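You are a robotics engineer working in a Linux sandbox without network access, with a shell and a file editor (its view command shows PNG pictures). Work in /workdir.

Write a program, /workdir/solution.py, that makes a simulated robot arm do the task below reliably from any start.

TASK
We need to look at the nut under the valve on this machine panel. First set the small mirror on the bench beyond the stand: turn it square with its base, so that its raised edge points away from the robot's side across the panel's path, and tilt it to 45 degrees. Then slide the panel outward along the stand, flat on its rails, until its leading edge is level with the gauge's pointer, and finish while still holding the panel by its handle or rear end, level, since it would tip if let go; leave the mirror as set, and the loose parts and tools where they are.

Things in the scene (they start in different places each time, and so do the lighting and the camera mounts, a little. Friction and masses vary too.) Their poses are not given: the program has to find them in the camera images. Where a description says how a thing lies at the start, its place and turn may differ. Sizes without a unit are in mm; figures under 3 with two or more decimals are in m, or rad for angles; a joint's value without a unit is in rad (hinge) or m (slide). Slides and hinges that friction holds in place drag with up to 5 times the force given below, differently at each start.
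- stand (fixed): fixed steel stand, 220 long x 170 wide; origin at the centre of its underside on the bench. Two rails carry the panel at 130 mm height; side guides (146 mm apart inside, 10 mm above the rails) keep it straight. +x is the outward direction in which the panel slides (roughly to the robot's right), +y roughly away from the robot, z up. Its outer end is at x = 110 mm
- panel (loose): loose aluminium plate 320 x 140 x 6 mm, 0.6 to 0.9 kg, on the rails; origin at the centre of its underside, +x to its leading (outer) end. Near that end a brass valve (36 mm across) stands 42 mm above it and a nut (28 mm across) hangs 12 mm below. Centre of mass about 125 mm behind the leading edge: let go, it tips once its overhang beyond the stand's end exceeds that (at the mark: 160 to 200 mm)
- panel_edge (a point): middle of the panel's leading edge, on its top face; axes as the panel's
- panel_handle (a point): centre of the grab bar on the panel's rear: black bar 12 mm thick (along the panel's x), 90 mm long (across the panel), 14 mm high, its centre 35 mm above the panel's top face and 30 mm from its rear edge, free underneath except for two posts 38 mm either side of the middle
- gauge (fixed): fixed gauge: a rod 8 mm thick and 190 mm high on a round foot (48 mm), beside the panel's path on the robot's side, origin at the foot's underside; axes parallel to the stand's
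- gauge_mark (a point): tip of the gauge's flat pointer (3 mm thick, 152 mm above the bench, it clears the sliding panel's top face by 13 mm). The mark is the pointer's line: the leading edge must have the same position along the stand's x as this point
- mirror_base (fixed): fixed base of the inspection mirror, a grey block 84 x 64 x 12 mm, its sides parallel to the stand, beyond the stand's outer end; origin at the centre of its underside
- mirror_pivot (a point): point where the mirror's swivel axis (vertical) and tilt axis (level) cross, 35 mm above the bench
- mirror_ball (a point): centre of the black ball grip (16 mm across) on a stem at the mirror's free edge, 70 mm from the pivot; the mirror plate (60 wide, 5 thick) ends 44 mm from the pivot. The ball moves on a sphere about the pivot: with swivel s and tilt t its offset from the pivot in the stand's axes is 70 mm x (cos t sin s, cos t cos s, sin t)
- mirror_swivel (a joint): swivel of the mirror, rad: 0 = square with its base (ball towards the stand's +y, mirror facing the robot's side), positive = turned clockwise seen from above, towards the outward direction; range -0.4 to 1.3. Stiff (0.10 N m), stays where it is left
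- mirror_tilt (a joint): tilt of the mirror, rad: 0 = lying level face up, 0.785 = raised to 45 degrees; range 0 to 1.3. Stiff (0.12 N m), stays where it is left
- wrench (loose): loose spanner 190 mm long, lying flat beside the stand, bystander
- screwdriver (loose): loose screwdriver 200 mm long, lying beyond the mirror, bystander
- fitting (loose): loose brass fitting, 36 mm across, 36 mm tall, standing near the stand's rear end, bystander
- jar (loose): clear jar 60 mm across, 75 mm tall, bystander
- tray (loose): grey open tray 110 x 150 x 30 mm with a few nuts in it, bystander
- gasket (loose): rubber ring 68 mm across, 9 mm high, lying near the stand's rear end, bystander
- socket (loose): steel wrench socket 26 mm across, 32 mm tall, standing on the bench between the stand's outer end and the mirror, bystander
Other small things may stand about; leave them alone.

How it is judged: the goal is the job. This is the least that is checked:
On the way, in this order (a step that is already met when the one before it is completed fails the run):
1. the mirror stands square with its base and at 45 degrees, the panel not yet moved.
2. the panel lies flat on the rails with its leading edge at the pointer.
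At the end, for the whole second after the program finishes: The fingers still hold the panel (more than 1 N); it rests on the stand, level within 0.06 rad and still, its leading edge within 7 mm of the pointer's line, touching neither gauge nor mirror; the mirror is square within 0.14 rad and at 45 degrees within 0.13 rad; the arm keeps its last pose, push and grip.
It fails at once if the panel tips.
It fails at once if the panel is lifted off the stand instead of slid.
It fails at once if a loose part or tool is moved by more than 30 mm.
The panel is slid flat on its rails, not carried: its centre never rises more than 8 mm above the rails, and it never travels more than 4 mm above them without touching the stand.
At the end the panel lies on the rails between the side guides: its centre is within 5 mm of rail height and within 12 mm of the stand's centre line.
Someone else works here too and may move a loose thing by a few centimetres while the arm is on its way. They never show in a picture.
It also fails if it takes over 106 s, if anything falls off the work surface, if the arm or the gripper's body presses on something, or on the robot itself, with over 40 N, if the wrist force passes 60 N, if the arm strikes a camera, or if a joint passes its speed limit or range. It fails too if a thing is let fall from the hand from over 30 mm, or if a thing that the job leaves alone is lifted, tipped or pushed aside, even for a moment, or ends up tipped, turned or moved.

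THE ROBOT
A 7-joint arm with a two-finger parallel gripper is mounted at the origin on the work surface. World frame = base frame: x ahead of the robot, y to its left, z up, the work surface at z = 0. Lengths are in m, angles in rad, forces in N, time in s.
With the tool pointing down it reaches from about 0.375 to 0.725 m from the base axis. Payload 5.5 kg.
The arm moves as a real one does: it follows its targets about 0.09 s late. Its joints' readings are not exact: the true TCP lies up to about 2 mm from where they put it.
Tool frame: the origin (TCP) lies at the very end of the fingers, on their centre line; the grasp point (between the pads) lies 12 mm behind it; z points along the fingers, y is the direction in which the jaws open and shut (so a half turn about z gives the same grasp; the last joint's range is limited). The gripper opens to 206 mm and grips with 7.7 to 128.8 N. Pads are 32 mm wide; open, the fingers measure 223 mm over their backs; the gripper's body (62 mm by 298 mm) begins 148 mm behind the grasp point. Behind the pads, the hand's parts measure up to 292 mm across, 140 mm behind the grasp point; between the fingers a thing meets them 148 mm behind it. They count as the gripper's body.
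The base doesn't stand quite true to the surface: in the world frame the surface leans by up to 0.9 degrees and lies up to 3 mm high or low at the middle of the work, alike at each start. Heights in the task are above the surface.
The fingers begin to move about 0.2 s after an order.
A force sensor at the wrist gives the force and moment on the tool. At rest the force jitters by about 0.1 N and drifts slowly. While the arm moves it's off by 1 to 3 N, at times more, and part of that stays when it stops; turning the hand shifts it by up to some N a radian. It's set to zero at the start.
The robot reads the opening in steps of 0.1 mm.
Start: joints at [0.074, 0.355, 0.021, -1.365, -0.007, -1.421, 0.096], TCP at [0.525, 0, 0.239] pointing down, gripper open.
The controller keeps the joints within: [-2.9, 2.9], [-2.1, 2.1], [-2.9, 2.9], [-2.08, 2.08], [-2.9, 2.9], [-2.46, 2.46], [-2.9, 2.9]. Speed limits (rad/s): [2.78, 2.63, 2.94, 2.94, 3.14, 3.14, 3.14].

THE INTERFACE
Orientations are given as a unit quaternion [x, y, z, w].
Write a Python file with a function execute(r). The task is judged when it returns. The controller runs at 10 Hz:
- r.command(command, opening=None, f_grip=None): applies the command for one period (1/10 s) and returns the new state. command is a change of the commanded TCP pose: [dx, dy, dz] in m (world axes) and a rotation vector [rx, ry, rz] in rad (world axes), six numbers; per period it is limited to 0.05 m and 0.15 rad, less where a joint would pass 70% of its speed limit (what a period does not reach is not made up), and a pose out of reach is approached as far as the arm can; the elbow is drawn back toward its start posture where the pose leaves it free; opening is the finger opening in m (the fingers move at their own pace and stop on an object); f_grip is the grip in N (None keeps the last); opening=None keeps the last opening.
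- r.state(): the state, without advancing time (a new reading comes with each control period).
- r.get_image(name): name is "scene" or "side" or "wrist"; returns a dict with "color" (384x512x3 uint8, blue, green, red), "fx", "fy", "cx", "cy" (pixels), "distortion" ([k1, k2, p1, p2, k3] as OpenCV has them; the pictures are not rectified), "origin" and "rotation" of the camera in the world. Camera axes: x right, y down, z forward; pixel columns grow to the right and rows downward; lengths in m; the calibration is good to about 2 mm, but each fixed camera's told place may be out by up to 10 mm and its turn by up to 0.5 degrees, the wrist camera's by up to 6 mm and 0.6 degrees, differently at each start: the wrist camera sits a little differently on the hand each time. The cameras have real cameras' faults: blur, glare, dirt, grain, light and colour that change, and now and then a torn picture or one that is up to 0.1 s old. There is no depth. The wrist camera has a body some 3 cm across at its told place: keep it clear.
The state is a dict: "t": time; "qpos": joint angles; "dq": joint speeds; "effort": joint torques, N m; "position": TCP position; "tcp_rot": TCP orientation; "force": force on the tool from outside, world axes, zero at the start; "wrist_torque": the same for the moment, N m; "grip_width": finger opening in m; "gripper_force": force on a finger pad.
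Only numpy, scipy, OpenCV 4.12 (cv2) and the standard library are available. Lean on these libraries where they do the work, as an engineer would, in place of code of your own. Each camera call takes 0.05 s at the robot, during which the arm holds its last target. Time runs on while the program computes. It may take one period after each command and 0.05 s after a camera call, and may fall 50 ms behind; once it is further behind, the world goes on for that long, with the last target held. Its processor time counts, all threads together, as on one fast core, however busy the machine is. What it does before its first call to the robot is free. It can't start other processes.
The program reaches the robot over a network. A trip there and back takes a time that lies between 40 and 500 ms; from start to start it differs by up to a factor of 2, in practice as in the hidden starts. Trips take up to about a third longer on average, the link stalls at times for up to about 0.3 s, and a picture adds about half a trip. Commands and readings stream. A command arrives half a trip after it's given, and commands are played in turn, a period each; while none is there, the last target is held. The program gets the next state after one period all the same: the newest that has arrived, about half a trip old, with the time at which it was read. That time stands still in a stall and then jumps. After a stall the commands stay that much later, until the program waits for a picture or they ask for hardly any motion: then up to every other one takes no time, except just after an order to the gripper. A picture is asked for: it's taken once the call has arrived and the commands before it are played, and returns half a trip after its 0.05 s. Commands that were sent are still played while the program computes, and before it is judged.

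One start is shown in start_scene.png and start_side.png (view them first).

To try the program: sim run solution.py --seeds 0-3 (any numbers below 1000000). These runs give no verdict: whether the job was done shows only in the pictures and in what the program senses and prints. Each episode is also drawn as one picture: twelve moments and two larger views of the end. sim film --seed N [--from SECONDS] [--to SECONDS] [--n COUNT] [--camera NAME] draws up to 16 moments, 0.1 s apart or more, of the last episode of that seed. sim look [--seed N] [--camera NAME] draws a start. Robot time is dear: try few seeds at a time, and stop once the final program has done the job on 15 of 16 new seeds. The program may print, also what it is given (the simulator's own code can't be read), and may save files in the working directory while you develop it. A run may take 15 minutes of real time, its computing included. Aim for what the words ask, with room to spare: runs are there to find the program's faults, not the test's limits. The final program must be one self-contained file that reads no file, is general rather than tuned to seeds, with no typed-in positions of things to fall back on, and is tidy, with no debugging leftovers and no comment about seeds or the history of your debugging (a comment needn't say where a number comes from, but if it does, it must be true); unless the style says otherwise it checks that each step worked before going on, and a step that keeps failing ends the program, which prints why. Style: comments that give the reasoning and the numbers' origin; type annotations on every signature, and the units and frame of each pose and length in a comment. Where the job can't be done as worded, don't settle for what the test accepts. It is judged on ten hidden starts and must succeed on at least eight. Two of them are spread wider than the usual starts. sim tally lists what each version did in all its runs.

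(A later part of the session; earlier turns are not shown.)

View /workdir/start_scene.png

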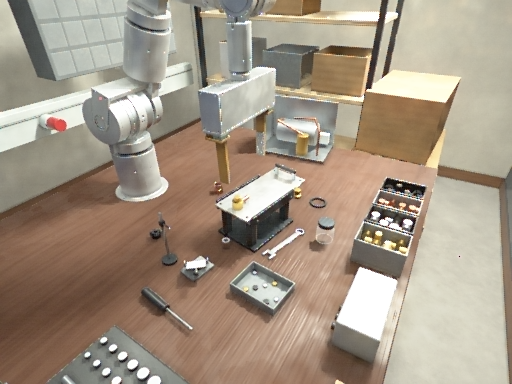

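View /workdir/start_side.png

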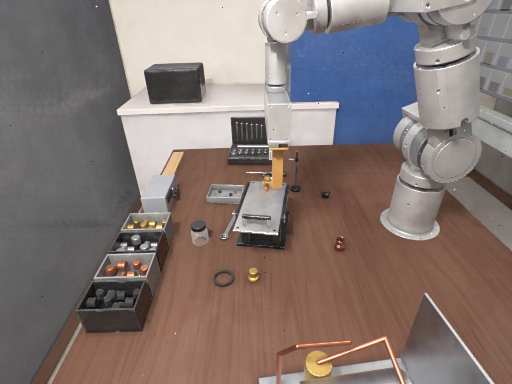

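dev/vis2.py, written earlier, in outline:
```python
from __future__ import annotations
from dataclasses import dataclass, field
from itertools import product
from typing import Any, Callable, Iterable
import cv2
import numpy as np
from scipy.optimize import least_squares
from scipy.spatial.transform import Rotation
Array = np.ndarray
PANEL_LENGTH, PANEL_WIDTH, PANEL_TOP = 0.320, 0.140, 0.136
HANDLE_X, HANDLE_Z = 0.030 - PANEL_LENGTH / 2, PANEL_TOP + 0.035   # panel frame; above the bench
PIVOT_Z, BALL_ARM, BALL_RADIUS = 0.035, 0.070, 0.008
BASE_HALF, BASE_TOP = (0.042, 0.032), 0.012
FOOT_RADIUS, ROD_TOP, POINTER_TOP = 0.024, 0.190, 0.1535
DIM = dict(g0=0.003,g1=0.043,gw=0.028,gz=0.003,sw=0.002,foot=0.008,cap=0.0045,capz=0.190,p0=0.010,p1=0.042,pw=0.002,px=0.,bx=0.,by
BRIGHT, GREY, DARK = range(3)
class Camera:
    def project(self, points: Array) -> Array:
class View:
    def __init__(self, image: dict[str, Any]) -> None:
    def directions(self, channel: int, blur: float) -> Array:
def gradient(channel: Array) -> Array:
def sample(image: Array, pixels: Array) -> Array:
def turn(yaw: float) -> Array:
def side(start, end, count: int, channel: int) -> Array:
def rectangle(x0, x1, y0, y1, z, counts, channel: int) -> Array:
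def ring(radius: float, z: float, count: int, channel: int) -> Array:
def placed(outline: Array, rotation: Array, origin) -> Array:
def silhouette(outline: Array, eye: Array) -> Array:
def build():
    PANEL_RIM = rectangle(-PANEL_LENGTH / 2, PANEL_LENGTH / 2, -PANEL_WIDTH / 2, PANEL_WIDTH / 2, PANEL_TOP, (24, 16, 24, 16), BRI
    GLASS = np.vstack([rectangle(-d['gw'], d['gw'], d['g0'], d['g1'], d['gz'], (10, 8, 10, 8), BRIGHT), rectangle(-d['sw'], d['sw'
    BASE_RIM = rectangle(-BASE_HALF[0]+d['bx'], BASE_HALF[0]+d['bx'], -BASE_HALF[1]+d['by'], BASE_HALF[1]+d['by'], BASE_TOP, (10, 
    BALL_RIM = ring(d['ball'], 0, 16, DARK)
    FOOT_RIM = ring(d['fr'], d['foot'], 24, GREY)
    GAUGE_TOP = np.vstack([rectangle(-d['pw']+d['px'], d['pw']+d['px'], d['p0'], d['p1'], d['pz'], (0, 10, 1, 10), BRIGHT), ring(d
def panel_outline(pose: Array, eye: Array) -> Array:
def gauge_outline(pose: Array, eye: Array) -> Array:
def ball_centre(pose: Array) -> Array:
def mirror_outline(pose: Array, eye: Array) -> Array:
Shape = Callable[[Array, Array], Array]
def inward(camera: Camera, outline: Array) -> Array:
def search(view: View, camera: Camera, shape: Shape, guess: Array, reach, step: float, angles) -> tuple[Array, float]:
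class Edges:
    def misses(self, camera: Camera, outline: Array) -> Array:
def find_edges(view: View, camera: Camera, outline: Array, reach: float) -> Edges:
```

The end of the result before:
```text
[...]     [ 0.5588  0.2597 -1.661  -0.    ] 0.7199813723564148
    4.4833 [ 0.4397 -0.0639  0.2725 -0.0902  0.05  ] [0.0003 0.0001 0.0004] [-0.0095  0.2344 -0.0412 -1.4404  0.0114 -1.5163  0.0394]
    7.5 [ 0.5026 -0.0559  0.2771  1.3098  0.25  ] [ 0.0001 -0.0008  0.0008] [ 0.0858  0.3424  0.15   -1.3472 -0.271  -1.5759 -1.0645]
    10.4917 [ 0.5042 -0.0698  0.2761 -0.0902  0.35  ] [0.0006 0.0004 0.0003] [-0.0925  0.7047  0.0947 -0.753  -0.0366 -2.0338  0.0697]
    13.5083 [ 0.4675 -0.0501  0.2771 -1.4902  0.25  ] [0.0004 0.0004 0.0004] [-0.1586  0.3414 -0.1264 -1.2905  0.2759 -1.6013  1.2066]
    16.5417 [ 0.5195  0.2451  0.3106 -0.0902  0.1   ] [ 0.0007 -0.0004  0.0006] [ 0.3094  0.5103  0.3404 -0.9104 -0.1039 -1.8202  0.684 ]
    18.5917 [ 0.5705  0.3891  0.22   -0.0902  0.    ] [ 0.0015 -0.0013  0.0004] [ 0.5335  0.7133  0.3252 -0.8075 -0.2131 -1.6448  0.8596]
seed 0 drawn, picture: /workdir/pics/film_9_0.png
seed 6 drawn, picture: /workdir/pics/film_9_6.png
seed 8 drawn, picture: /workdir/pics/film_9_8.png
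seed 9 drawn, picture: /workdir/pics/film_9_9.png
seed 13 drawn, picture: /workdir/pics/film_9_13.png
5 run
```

```bash
cd /workdir; cat > dev/k.py <<'E'
import numpy as np
from scipy.optimize import least_squares
from scipy.spatial.transform import Rotation as Ro
D=[([.5,.04,.44,0,0],-.8256),([0.3373,-0.3051,0.2725,-0.1812,0.05],-1.3969),([0.4007,-0.3029,0.2771,1.2188,0.25],-1.4921),([0.401,-0.3168,0.2761,-0.1812,0.35],-.8219),([0.3663,-0.2939,0.2771,-1.5812,0.25],-1.1569),([0.4449,-0.0046,0.3106,-0.1812,0.1],-1.3388),([0.5087,0.1342,0.22,-0.1812,0.],-1.4499),([0.4956,-0.2286,0.2761,0.1179,0.35],-.6595),([0.5705,0.3891,0.22,0,0],-.8075),([.5246,0,.2381,0,0],-1.3659),([.53,-.17,.4,0,0],-.7643)]
def w(p,L): return np.array(p[:3])+Ro.from_euler('ZY',p[3:]).apply([0,0,L])
def f(x): return [np.linalg.norm(w(p,x[0])-[0,0,x[1]])-np.sqrt(x[2]+x[3]*np.cos(q)) for p,q in D]
s=least_squares(f,[.45,.35,.3,.3]); print(s.x,s.fun.round(4))
for q in (0,.4,.6,.7,.8,1,1.9,2.08): print(q,np.sqrt(s.x[2]+s.x[3]*np.cos(q)))
E
python3 dev/k.py; ls data
```

View /workdir/pics/film_9_9.png

```text
[0.53184375 0.35120479 0.38588522 0.36421688] [ 0.0025 -0.0121  0.0087  0.0034 -0.0163  0.0119  0.0057  0.0044 -0.0002
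 -0.007  -0.0012]
0 0.8660843508676572
0.4 0.8493239572640555
0.6 0.8285447396008871
0.7 0.8151402689600965
0.8 0.7997734472478446
1 0.7633298390259367
1.9 0.51782014840933
2.08 0.45643840021641047
e1_0.pkl
e1_1.pkl
e1_2.pkl
e2_0.481_0.105.pkl
e2_0.485_0.006.pkl
e2_0.559_0.260.pkl
e2_0.580_0.078.pkl
```

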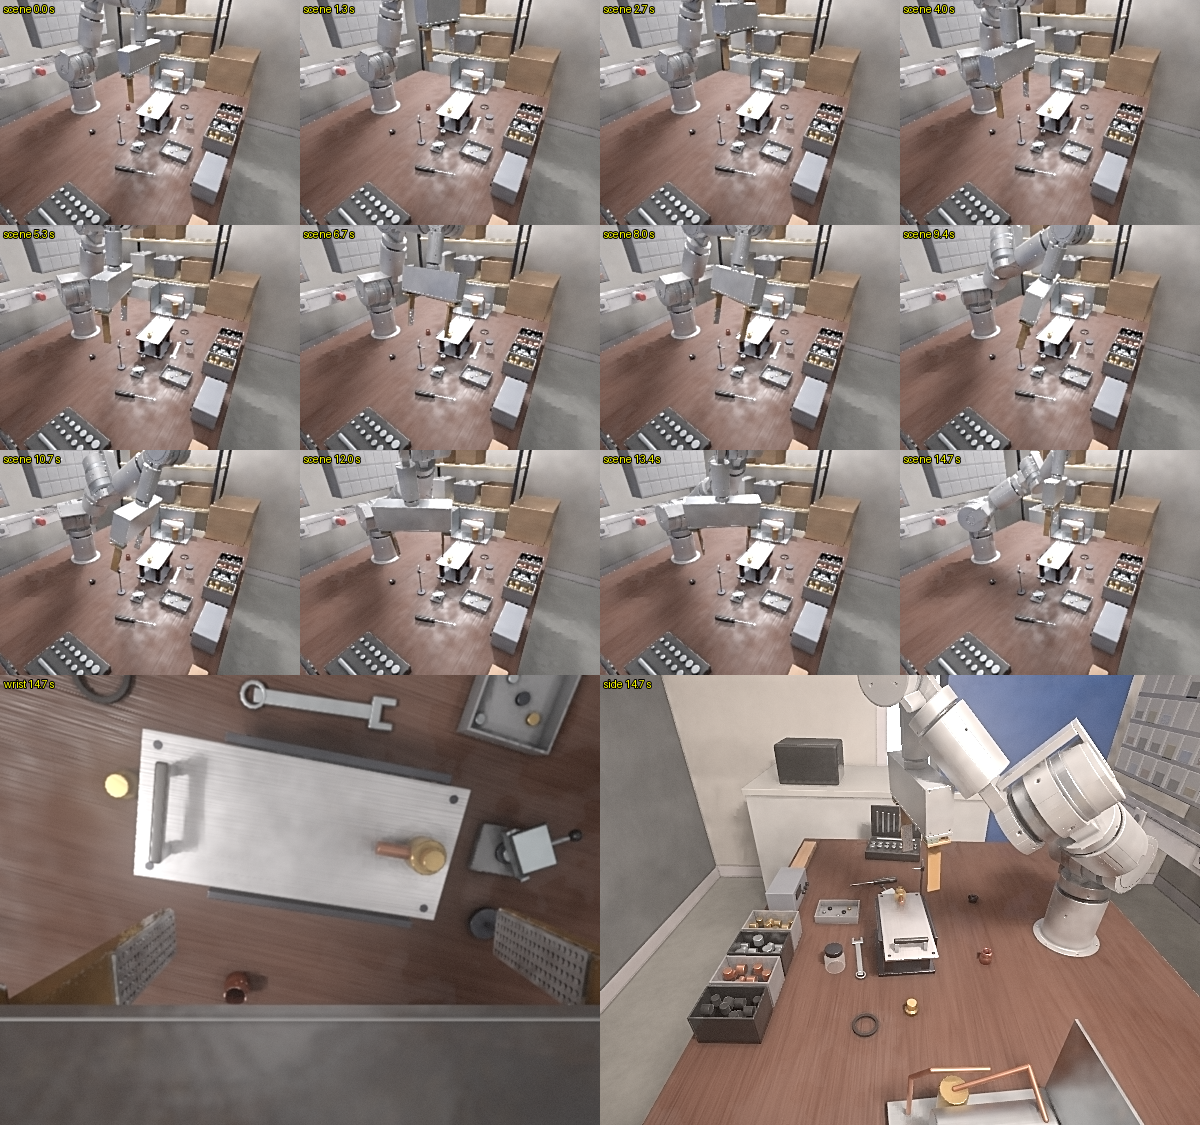

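```bash
cd /workdir; cat > dev/t2.py <<'E'
import sys; sys.path.insert(0,'dev')
import vis2
from vis2 import *
import pickle,time,glob
np.set_printoptions(precision=4,suppress=True,linewidth=200)
def draw(v,cam,o,e,h=50,z=3):
    p=cam.project(o[:,:3]); c=p.mean(0).astype(int)
    im=cv2.resize(v.color,None,fx=z,fy=z,interpolation=cv2.INTER_CUBIC)
    for q in p: cv2.circle(im,tuple(np.round((q+.5)*z-.5).astype(int)),1,(0,0,255),-1)
    for q in e.pixel: cv2.circle(im,tuple(np.round((q+.5)*z-.5).astype(int)),1,(0,255,0),-1)
    return cv2.getRectSubPix(im,(2*h*z-80,2*h*z),tuple(map(float,c*z)))
def recollect(S):
    for s in S.sightings:
        c=S.camera(s.view); s.edges=find_edges(s.view,c,s.shape(S.pose(s.keys),c.origin),2.5)
SS=[]
for f in sorted(glob.glob('data/e2*')):
    d=pickle.load(open(f,'rb')); S=Scene(); print(f)
    for k in (0,5,6):
        v=S.add_view(d[k])
        if k==0: p,sc=search(v,v.told,panel_outline,np.array([.53,.04,-np.pi/2,0]),(.22,.16),.006,[[a,0] for a in -np.pi/2+np.arange(-.6,.61,.04)]); 
        else: p,sc=search(v,v.told,panel_outline,p,(.05,.02),.003,[[p[2],0]])
        p,e=refine(v,v.told,panel_outline,p,np.array([.01,.01,.05,1e-6])); print(' panel',p,sc,len(e.index))
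        if k==0:S.declare('yaw',[p[2]],[.1])
        S.declare(f'p{k}',p[:2],[.05]*2);S.declare(f'k{k}',[0],[.004])
        S.sightings.append(Sighting(v,panel_outline,(f'p{k}','yaw',f'k{k}'),p,e))
    for k in (1,2,3,4):
        v=S.add_view(d[k])
        g=np.r_[p[:2]+(turn(p[2])@[.30,0,0])[:2],p[2],.8,.2]
        m,sc=search(v,v.told,mirror_outline,g,(.09,.05),.003,product([p[2]],np.arange(-.4,1.31,.12),(.1,.4,.7)))
        m,e=refine(v,v.told,mirror_outline,m,np.array([.01,.01,.01,.1,.1]))
        print(' mirror',m,turn(p[2]).T@np.r_[m[:2]-p[:2],0],round(sc,2),good_share(e,v.told,mirror_outline(m,v.told.origin)))
        if k==1:S.declare('pivot',m[:2],[.05]*2);S.declare('m0',m[3:],[.5]*2)
        S.sightings.append(Sighting(v,mirror_outline,('pivot','yaw','m0'),m,e))
        g=np.r_[p[:2]+(turn(p[2])@[.32,-.11,0])[:2],p[2]]
        m,sc=search(v,v.told,gauge_outline,g,(.09,.05),.002,[[p[2]]])
        m,e=refine(v,v.told,gauge_outline,m,np.array([.01,.01,.01]))
        print(' gauge',m,turn(p[2]).T@np.r_[m[:2]-p[:2],0],round(sc,2),good_share(e,v.told,gauge_outline(m,v.told.origin)))
        if k==1:S.declare('gauge',m[:2],[.05]*2)
        S.sightings.append(Sighting(v,gauge_outline,('gauge','yaw'),m,e))
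    t=time.process_time();fit=S.adjust(); recollect(S); fit=S.adjust(); print(time.process_time()-t,fit.nfev); SS.append(S)
def show():
  for S in SS:
    print({k:v for k,v in S.value.items() if k[0] not in 'v'}); print('  jit',np.array([v for k,v in S.value.items() if k[0]=='v']).std(0)*1000,[round(S.misses(s).std(),2) for s in S.sightings])
show()
keys=list(DIM)
for it in range(3):
    # Schur complement: sizes shared by all starts, each start's own unknowns eliminated
    H=np.eye(len(keys))*.3;g=np.zeros(len(keys))
    for S in SS:
        recollect(S); fit=S.adjust()
        def res():
            m=np.concatenate([S.misses(s) for s in S.sightings]); return m/(1+(m/.7)**2)**.25
        r0=res(); J=np.zeros((len(fit.fun),len(keys)))
        for j,k in enumerate(keys):
            DIM[k]+=1e-5;build(); J[:len(r0),j]=(res()-r0)*100; DIM[k]-=1e-5;build()
        Jp=J-fit.jac@np.linalg.lstsq(fit.jac,J,rcond=None)[0]
        H+=Jp.T@Jp; g+=Jp.T@fit.fun
    for k,dk in zip(keys,-np.linalg.solve(H,g)): DIM[k]+=dk*1e-3
    build()
    for S in SS:S.adjust()
    print({k:round(v*1e3,2) for k,v in DIM.items()})
print(np.sqrt(np.diag(np.linalg.inv(H))))
show()
cv2.imwrite('m.png',np.vstack([np.hstack([draw(s.view,S.camera(s.view),s.shape(S.pose(s.keys),S.camera(s.view).origin),s.edges) for s in S.sightings[3:]]) for S in SS]))
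E
OMP_NUM_THREADS=1 python3 dev/t2.py
```

View /workdir/m.png

```text
data/e2_0.481_0.105.pkl
 panel [ 0.4809  0.105  -1.4529  0.    ] 0.7449287176132202 68
 panel [ 0.481   0.1057 -1.4525  0.    ] 0.8697515726089478 77
 panel [ 0.4812  0.1066 -1.4533  0.    ] 0.3581453263759613 32
 mirror [ 0.5026 -0.1837 -1.4536  0.6507  0.1685] [ 0.2909 -0.0128  0.    ] 0.79 0.975
 gauge [ 0.4162 -0.2008 -1.4503] [ 0.2977 -0.1006  0.    ] 0.75 0.7454545454545455
 mirror [ 0.5063 -0.1849 -1.4496  0.652   0.269 ] [ 0.2924 -0.0093  0.    ] 0.72 0.85
 gauge [ 0.4193 -0.202  -1.455 ] [ 0.2992 -0.0977  0.    ] 0.73 0.7818181818181819
 mirror [ 0.5032 -0.1836 -1.4538  0.6656  0.1766] [ 0.2909 -0.0122  0.    ] 0.69 0.9875
 gauge [ 0.4155 -0.2006 -1.4739] [ 0.2974 -0.1012  0.    ] 0.73 0.7272727272727273
 mirror [ 0.503  -0.1808 -1.4485  0.6455  0.1614] [ 0.288  -0.0121  0.    ] 0.81 1.0
 gauge [ 0.417  -0.1983 -1.4514] [ 0.2953 -0.0995  0.    ] 0.78 0.6545454545454545
0.36228754800000007 3
data/e2_0.485_0.006.pkl
 panel [ 0.4853  0.0063 -1.752   0.    ] 0.8093248605728149 80
 panel [ 0.4847  0.0064 -1.7519  0.    ] 0.8553653955459595 77
 panel [ 0.4866  0.0051 -1.7536 -0.    ] 0.3476666808128357 32
 mirror [ 0.4091 -0.2889 -1.7568  0.6593  0.1703] [ 0.3032 -0.0227  0.    ] 0.72 0.925
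 gauge [ 0.3257 -0.2855 -1.7568] [ 0.315  -0.1054  0.    ] 0.74 0.6727272727272727
 mirror [ 0.4129 -0.2952 -1.7523  0.6678  0.2536] [ 0.3087 -0.0178  0.    ] 0.37 0.65
 gauge [ 0.3286 -0.2899 -1.7508] [ 0.3188 -0.1017  0.    ] 0.57 0.6
 mirror [ 0.4098 -0.2891 -1.755   0.6786  0.2595] [ 0.3033 -0.022   0.    ] 0.69 0.875
 gauge [ 0.3252 -0.2856 -1.7589] [ 0.3151 -0.1058  0.    ] 0.78 0.6727272727272727
 mirror [ 0.4126 -0.2873 -1.7521  0.6448  0.2345] [ 0.301  -0.0196  0.    ] 0.3 0.575
 gauge [ 0.328  -0.2813 -1.7487] [ 0.3104 -0.1038  0.    ] 0.6 0.7818181818181819
0.35396574299999983 3
data/e2_0.559_0.260.pkl
 panel [ 0.5588  0.2597 -1.661  -0.    ] 0.7199813723564148 63
 panel [ 0.5582  0.2611 -1.6602 -0.    ] 0.8186804056167603 76
 panel [ 0.5584  0.2616 -1.6602 -0.    ] 0.3157094419002533 32
 mirror [ 0.5232 -0.0419 -1.6622  0.5114  0.2263] [ 0.3054 -0.0079  0.    ] 0.82 0.925
 gauge [ 0.4243 -0.0736 -1.6569] [ 0.3458 -0.1036  0.    ] 0.78 0.7272727272727273
 mirror [ 0.5289 -0.0362 -1.6576  0.5058  0.2837] [ 0.2992 -0.0027  0.    ] 0.84 0.9625
 gauge [ 0.4304 -0.0689 -1.6609] [ 0.3406 -0.0979  0.    ] 0.84 0.8181818181818182
 mirror [ 0.5237 -0.0417 -1.663   0.5162  0.2428] [ 0.3052 -0.0074  0.    ] 0.83 0.9375
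 gauge [ 0.4254 -0.0737 -1.6591] [ 0.3459 -0.1025  0.    ] 0.79 0.7636363636363637
 mirror [ 0.5162 -0.0382 -1.661   0.5015  0.2069] [ 0.3024 -0.0152  0.    ] 0.74 0.9875
 gauge [ 0.4184 -0.0691 -1.6636] [ 0.3418 -0.1099  0.    ] 0.76 0.7636363636363637
0.390317 3
data/e2_0.580_0.078.pkl
 panel [ 0.58    0.0779 -1.6125  0.    ] 0.8454611897468567 80
 panel [ 0.5807  0.0778 -1.6115  0.    ] 0.8166321516036987 77
 panel [ 0.5821  0.0766 -1.6107 -0.    ] 0.36659884452819824 33
 mirror [ 0.573  -0.2058 -1.61    0.8922  0.1779] [0.2826 0.0022 0.    ] 0.58 0.875
 gauge [ 0.4652 -0.2358 -1.6148] [ 0.3169 -0.1043  0.    ] 0.52 0.7090909090909091
 mirror [ 0.5773 -0.2065 -1.6123  0.8942  0.3366] [0.2831 0.0065 0.    ] 0.64 0.8875
 gauge [ 0.4682 -0.2357 -1.6128] [ 0.3167 -0.1013  0.    ] 0.6 0.7272727272727273
 mirror [ 0.5756 -0.2069 -1.6107  0.9155  0.2533] [0.2835 0.0049 0.    ] 0.54 0.8375
 gauge [ 0.4657 -0.2369 -1.6108] [ 0.3179 -0.1037  0.    ] 0.56 0.7272727272727273
 mirror [ 0.5734 -0.2032 -1.6096  0.8966  0.2456] [0.28   0.0025 0.    ] 0.46 0.8625
 gauge [ 0.4637 -0.2331 -1.6035] [ 0.3142 -0.1059  0.    ] 0.61 0.8545454545454545
0.3552678120000001 3
{'mount': array([-0.    , -0.0004,  0.0001,  0.0038, -0.0022, -0.0001]), 'bench': array([-0.0003,  0.0022,  0.0069]), 'focal': array([0.0002]), 'yaw': array([-1.4531]), 'p0': array([0.4826, 0.1066]), 'k0': array([-0.0001]), 'p5': array([0.4821, 0.1071]), 'k5': array([0.]), 'p6': array([0.4818, 0.1078]), 'k6': array([-0.0003]), 'pivot': array([ 0.5049, -0.1825]), 'm0': array([0.6577, 0.2074]), 'gauge': array([ 0.4177, -0.1995])}
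  jit [0.1181 0.086  0.1095] [np.float64(0.16), np.float64(0.18), np.float64(0.22), np.float64(0.34), np.float64(0.48), np.float64(0.42), np.float64(0.41), np.float64(0.33), np.float64(0.5), np.float64(0.43), np.float64(0.48)]
{'mount': array([-0.0036, -0.0011,  0.0004,  0.0066,  0.0066,  0.0046]), 'bench': array([0.0001, 0.004 , 0.0101]), 'focal': array([0.0004]), 'yaw': array([-1.7561]), 'p0': array([0.4887, 0.0064]), 'k0': array([-0.0002]), 'p5': array([0.4873, 0.0063]), 'k5': array([0.0008]), 'p6': array([0.4881, 0.0064]), 'k6': array([-0.0003]), 'pivot': array([ 0.4136, -0.2903]), 'm0': array([0.6698, 0.2883]), 'gauge': array([ 0.3284, -0.2848])}
  jit [0.1494 0.1594 0.2516] [np.float64(0.13), np.float64(0.22), np.float64(0.16), np.float64(0.34), np.float64(0.41), np.float64(0.35), np.float64(0.38), np.float64(0.31), np.float64(0.43), np.float64(0.6), np.float64(0.44)]
{'mount': array([-0.0036, -0.0006, -0.0001, -0.0038, -0.0051,  0.0003]), 'bench': array([-0.0001,  0.0059,  0.0079]), 'focal': array([-0.0001]), 'yaw': array([-1.6616]), 'p0': array([0.5564, 0.2669]), 'k0': array([-0.0004]), 'p5': array([0.5569, 0.2676]), 'k5': array([0.0001]), 'p6': array([0.5569, 0.2677]), 'k6': array([0.0001]), 'pivot': array([ 0.5224, -0.0357]), 'm0': array([0.5156, 0.2309]), 'gauge': array([ 0.4234, -0.0672])}
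  jit [0.1007 0.0758 0.2962] [np.float64(0.14), np.float64(0.25), np.float64(0.18), np.float64(0.35), np.float64(0.51), np.float64(0.45), np.float64(0.61), np.float64(0.32), np.float64(0.39), np.float64(0.38), np.float64(0.5)]
{'mount': array([-0.0031, -0.0004,  0.0023,  0.0032,  0.0023,  0.0018]), 'bench': array([-0.0003,  0.0022,  0.0049]), 'focal': array([0.0006]), 'yaw': array([-1.6126]), 'p0': array([0.581 , 0.0795]), 'k0': array([-0.0008]), 'p5': array([0.5813, 0.0799]), 'k5': array([0.0004]), 'p6': array([0.5822, 0.0792]), 'k6': array([0.0003]), 'pivot': array([ 0.5754, -0.2047]), 'm0': array([0.9027, 0.2717]), 'gauge': array([ 0.466 , -0.2336])}
  jit [0.3003 0.2113 0.112 ] [np.float64(0.16), np.float64(0.17), np.float64(0.15), np.float64(0.3), np.float64(0.29), np.float64(0.33), np.float64(0.39), np.float64(0.31), np.float64(0.31), np.float64(0.22), np.float64(0.4)]
{'g0': np.float64(1.55), 'g1': np.float64(42.26), 'gw': np.float64(28.03), 'gz': np.float64(2.84), 'sw': np.float64(2.38), 'foot': np.float64(9.77), 'cap': np.float64(4.22), 'capz': np.float64(189.3), 'p0': np.float64(10.0), 'p1': np.float64(42.1), 'pw': np.float64(2.02), 'px': np.float64(-0.07), 'bx': np.float64(-0.33), 'by': np.float64(-0.77), 'ball': np.float64(7.47), 'fr': np.float64(23.41), 'pz': np.float64(154.01)}
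{'g0': np.float64(1.48), 'g1': np.float64(42.23), 'gw': np.float64(28.05), 'gz': np.float64(2.63), 'sw': np.float64(2.45), 'foot': np.float64(10.44), 'cap': np.float64(4.19), 'capz': np.float64(189.05), 'p0': np.float64(10.0), 'p1': np.float64(42.09), 'pw': np.float64(2.03), 'px': np.float64(-0.08), 'bx': np.float64(-0.28), 'by': np.float64(-0.77), 'ball': np.float64(7.51), 'fr': np.float64(23.11), 'pz': np.float64(153.85)}
{'g0': np.float64(1.45), 'g1': np.float64(42.19), 'gw': np.float64(28.07), 'gz': np.float64(2.47), 'sw': np.float64(2.46), 'foot': np.float64(10.65), 'cap': np.float64(4.2), 'capz': np.float64(188.88), 'p0': np.float64(10.0), 'p1': np.float64(42.09), 'pw': np.float64(2.03), 'px': np.float64(-0.07), 'bx': np.float64(-0.24), 'by': np.float64(-0.75), 'ball': np.float64(7.52), 'fr': np.float64(22.98), 'pz': np.float64(153.7)}
[0.3015 0.2475 0.1145 0.5515 0.1404 1.0865 0.1004 0.6412 1.8257 0.8787 0.0768 0.1437 0.2611 0.2771 0.1231 0.1817 0.6782]
{'mount': array([-0.0001, -0.0005, -0.0002,  0.004 , -0.002 , -0.0001]), 'bench': array([-0.0003,  0.0043,  0.007 ]), 'focal': array([0.0001]), 'yaw': array([-1.4533]), 'p0': array([0.4828, 0.1068]), 'k0': array([-0.0001]), 'p5': array([0.4823, 0.1073]), 'k5': array([0.0002]), 'p6': array([0.482 , 0.1081]), 'k6': array([-0.0001]), 'pivot': array([ 0.5058, -0.1829]), 'm0': array([0.6578, 0.2207]), 'gauge': array([ 0.4174, -0.1993])}
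  jit [0.086  0.1008 0.1129] [np.float64(0.16), np.float64(0.2), np.float64(0.22), np.float64(0.17), np.float64(0.35), np.float64(0.27), np.float64(0.3), np.float64(0.27), np.float64(0.46), np.float64(0.29), np.float64(0.52)]
{'mount': array([-0.0035, -0.0016,  0.0003,  0.0057,  0.0064,  0.0044]), 'bench': array([0.0003, 0.0055, 0.0102]), 'focal': array([0.0004]), 'yaw': array([-1.7562]), 'p0': array([0.4887, 0.0066]), 'k0': array([-0.0001]), 'p5': array([0.4874, 0.0064]), 'k5': array([0.0008]), 'p6': array([0.4883, 0.0065]), 'k6': array([-0.0001]), 'pivot': array([ 0.4144, -0.2907]), 'm0': array([0.6706, 0.309 ]), 'gauge': array([ 0.3281, -0.2845])}
  jit [0.1039 0.099  0.2597] [np.float64(0.13), np.float64(0.21), np.float64(0.15), np.float64(0.22), np.float64(0.38), np.float64(0.29), np.float64(0.31), np.float64(0.25), np.float64(0.44), np.float64(0.4), np.float64(0.29)]
{'mount': array([-0.0036, -0.0007, -0.0002, -0.0041, -0.0052,  0.0005]), 'bench': array([-0.0001,  0.0062,  0.0088]), 'focal': array([-0.0002]), 'yaw': array([-1.6618]), 'p0': array([0.5564, 0.2669]), 'k0': array([-0.0004]), 'p5': array([0.5569, 0.2677]), 'k5': array([0.0002]), 'p6': array([0.5568, 0.2678]), 'k6': array([0.0001]), 'pivot': array([ 0.5231, -0.0362]), 'm0': array([0.5164, 0.2444]), 'gauge': array([ 0.4231, -0.0671])}
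  jit [0.0953 0.0685 0.2736] [np.float64(0.14), np.float64(0.25), np.float64(0.18), np.float64(0.32), np.float64(0.37), np.float64(0.19), np.float64(0.44), np.float64(0.32), np.float64(0.49), np.float64(0.28), np.float64(0.37)]
{'mount': array([-0.0034, -0.0008,  0.002 ,  0.0024,  0.0026,  0.0023]), 'bench': array([-0.0003,  0.0031,  0.0059]), 'focal': array([0.0005]), 'yaw': array([-1.6131]), 'p0': array([0.5809, 0.0796]), 'k0': array([-0.0007]), 'p5': array([0.5812, 0.0799]), 'k5': array([0.0004]), 'p6': array([0.5821, 0.0794]), 'k6': array([0.0004]), 'pivot': array([ 0.576 , -0.2054]), 'm0': array([0.9063, 0.295 ]), 'gauge': array([ 0.4656, -0.2335])}
  jit [0.2789 0.1987 0.1052] [np.float64(0.16), np.float64(0.17), np.float64(0.15), np.float64(0.22), np.float64(0.35), np.float64(0.22), np.float64(0.35), np.float64(0.23), np.float64(0.34), np.float64(0.17), np.float64(0.38)]
```

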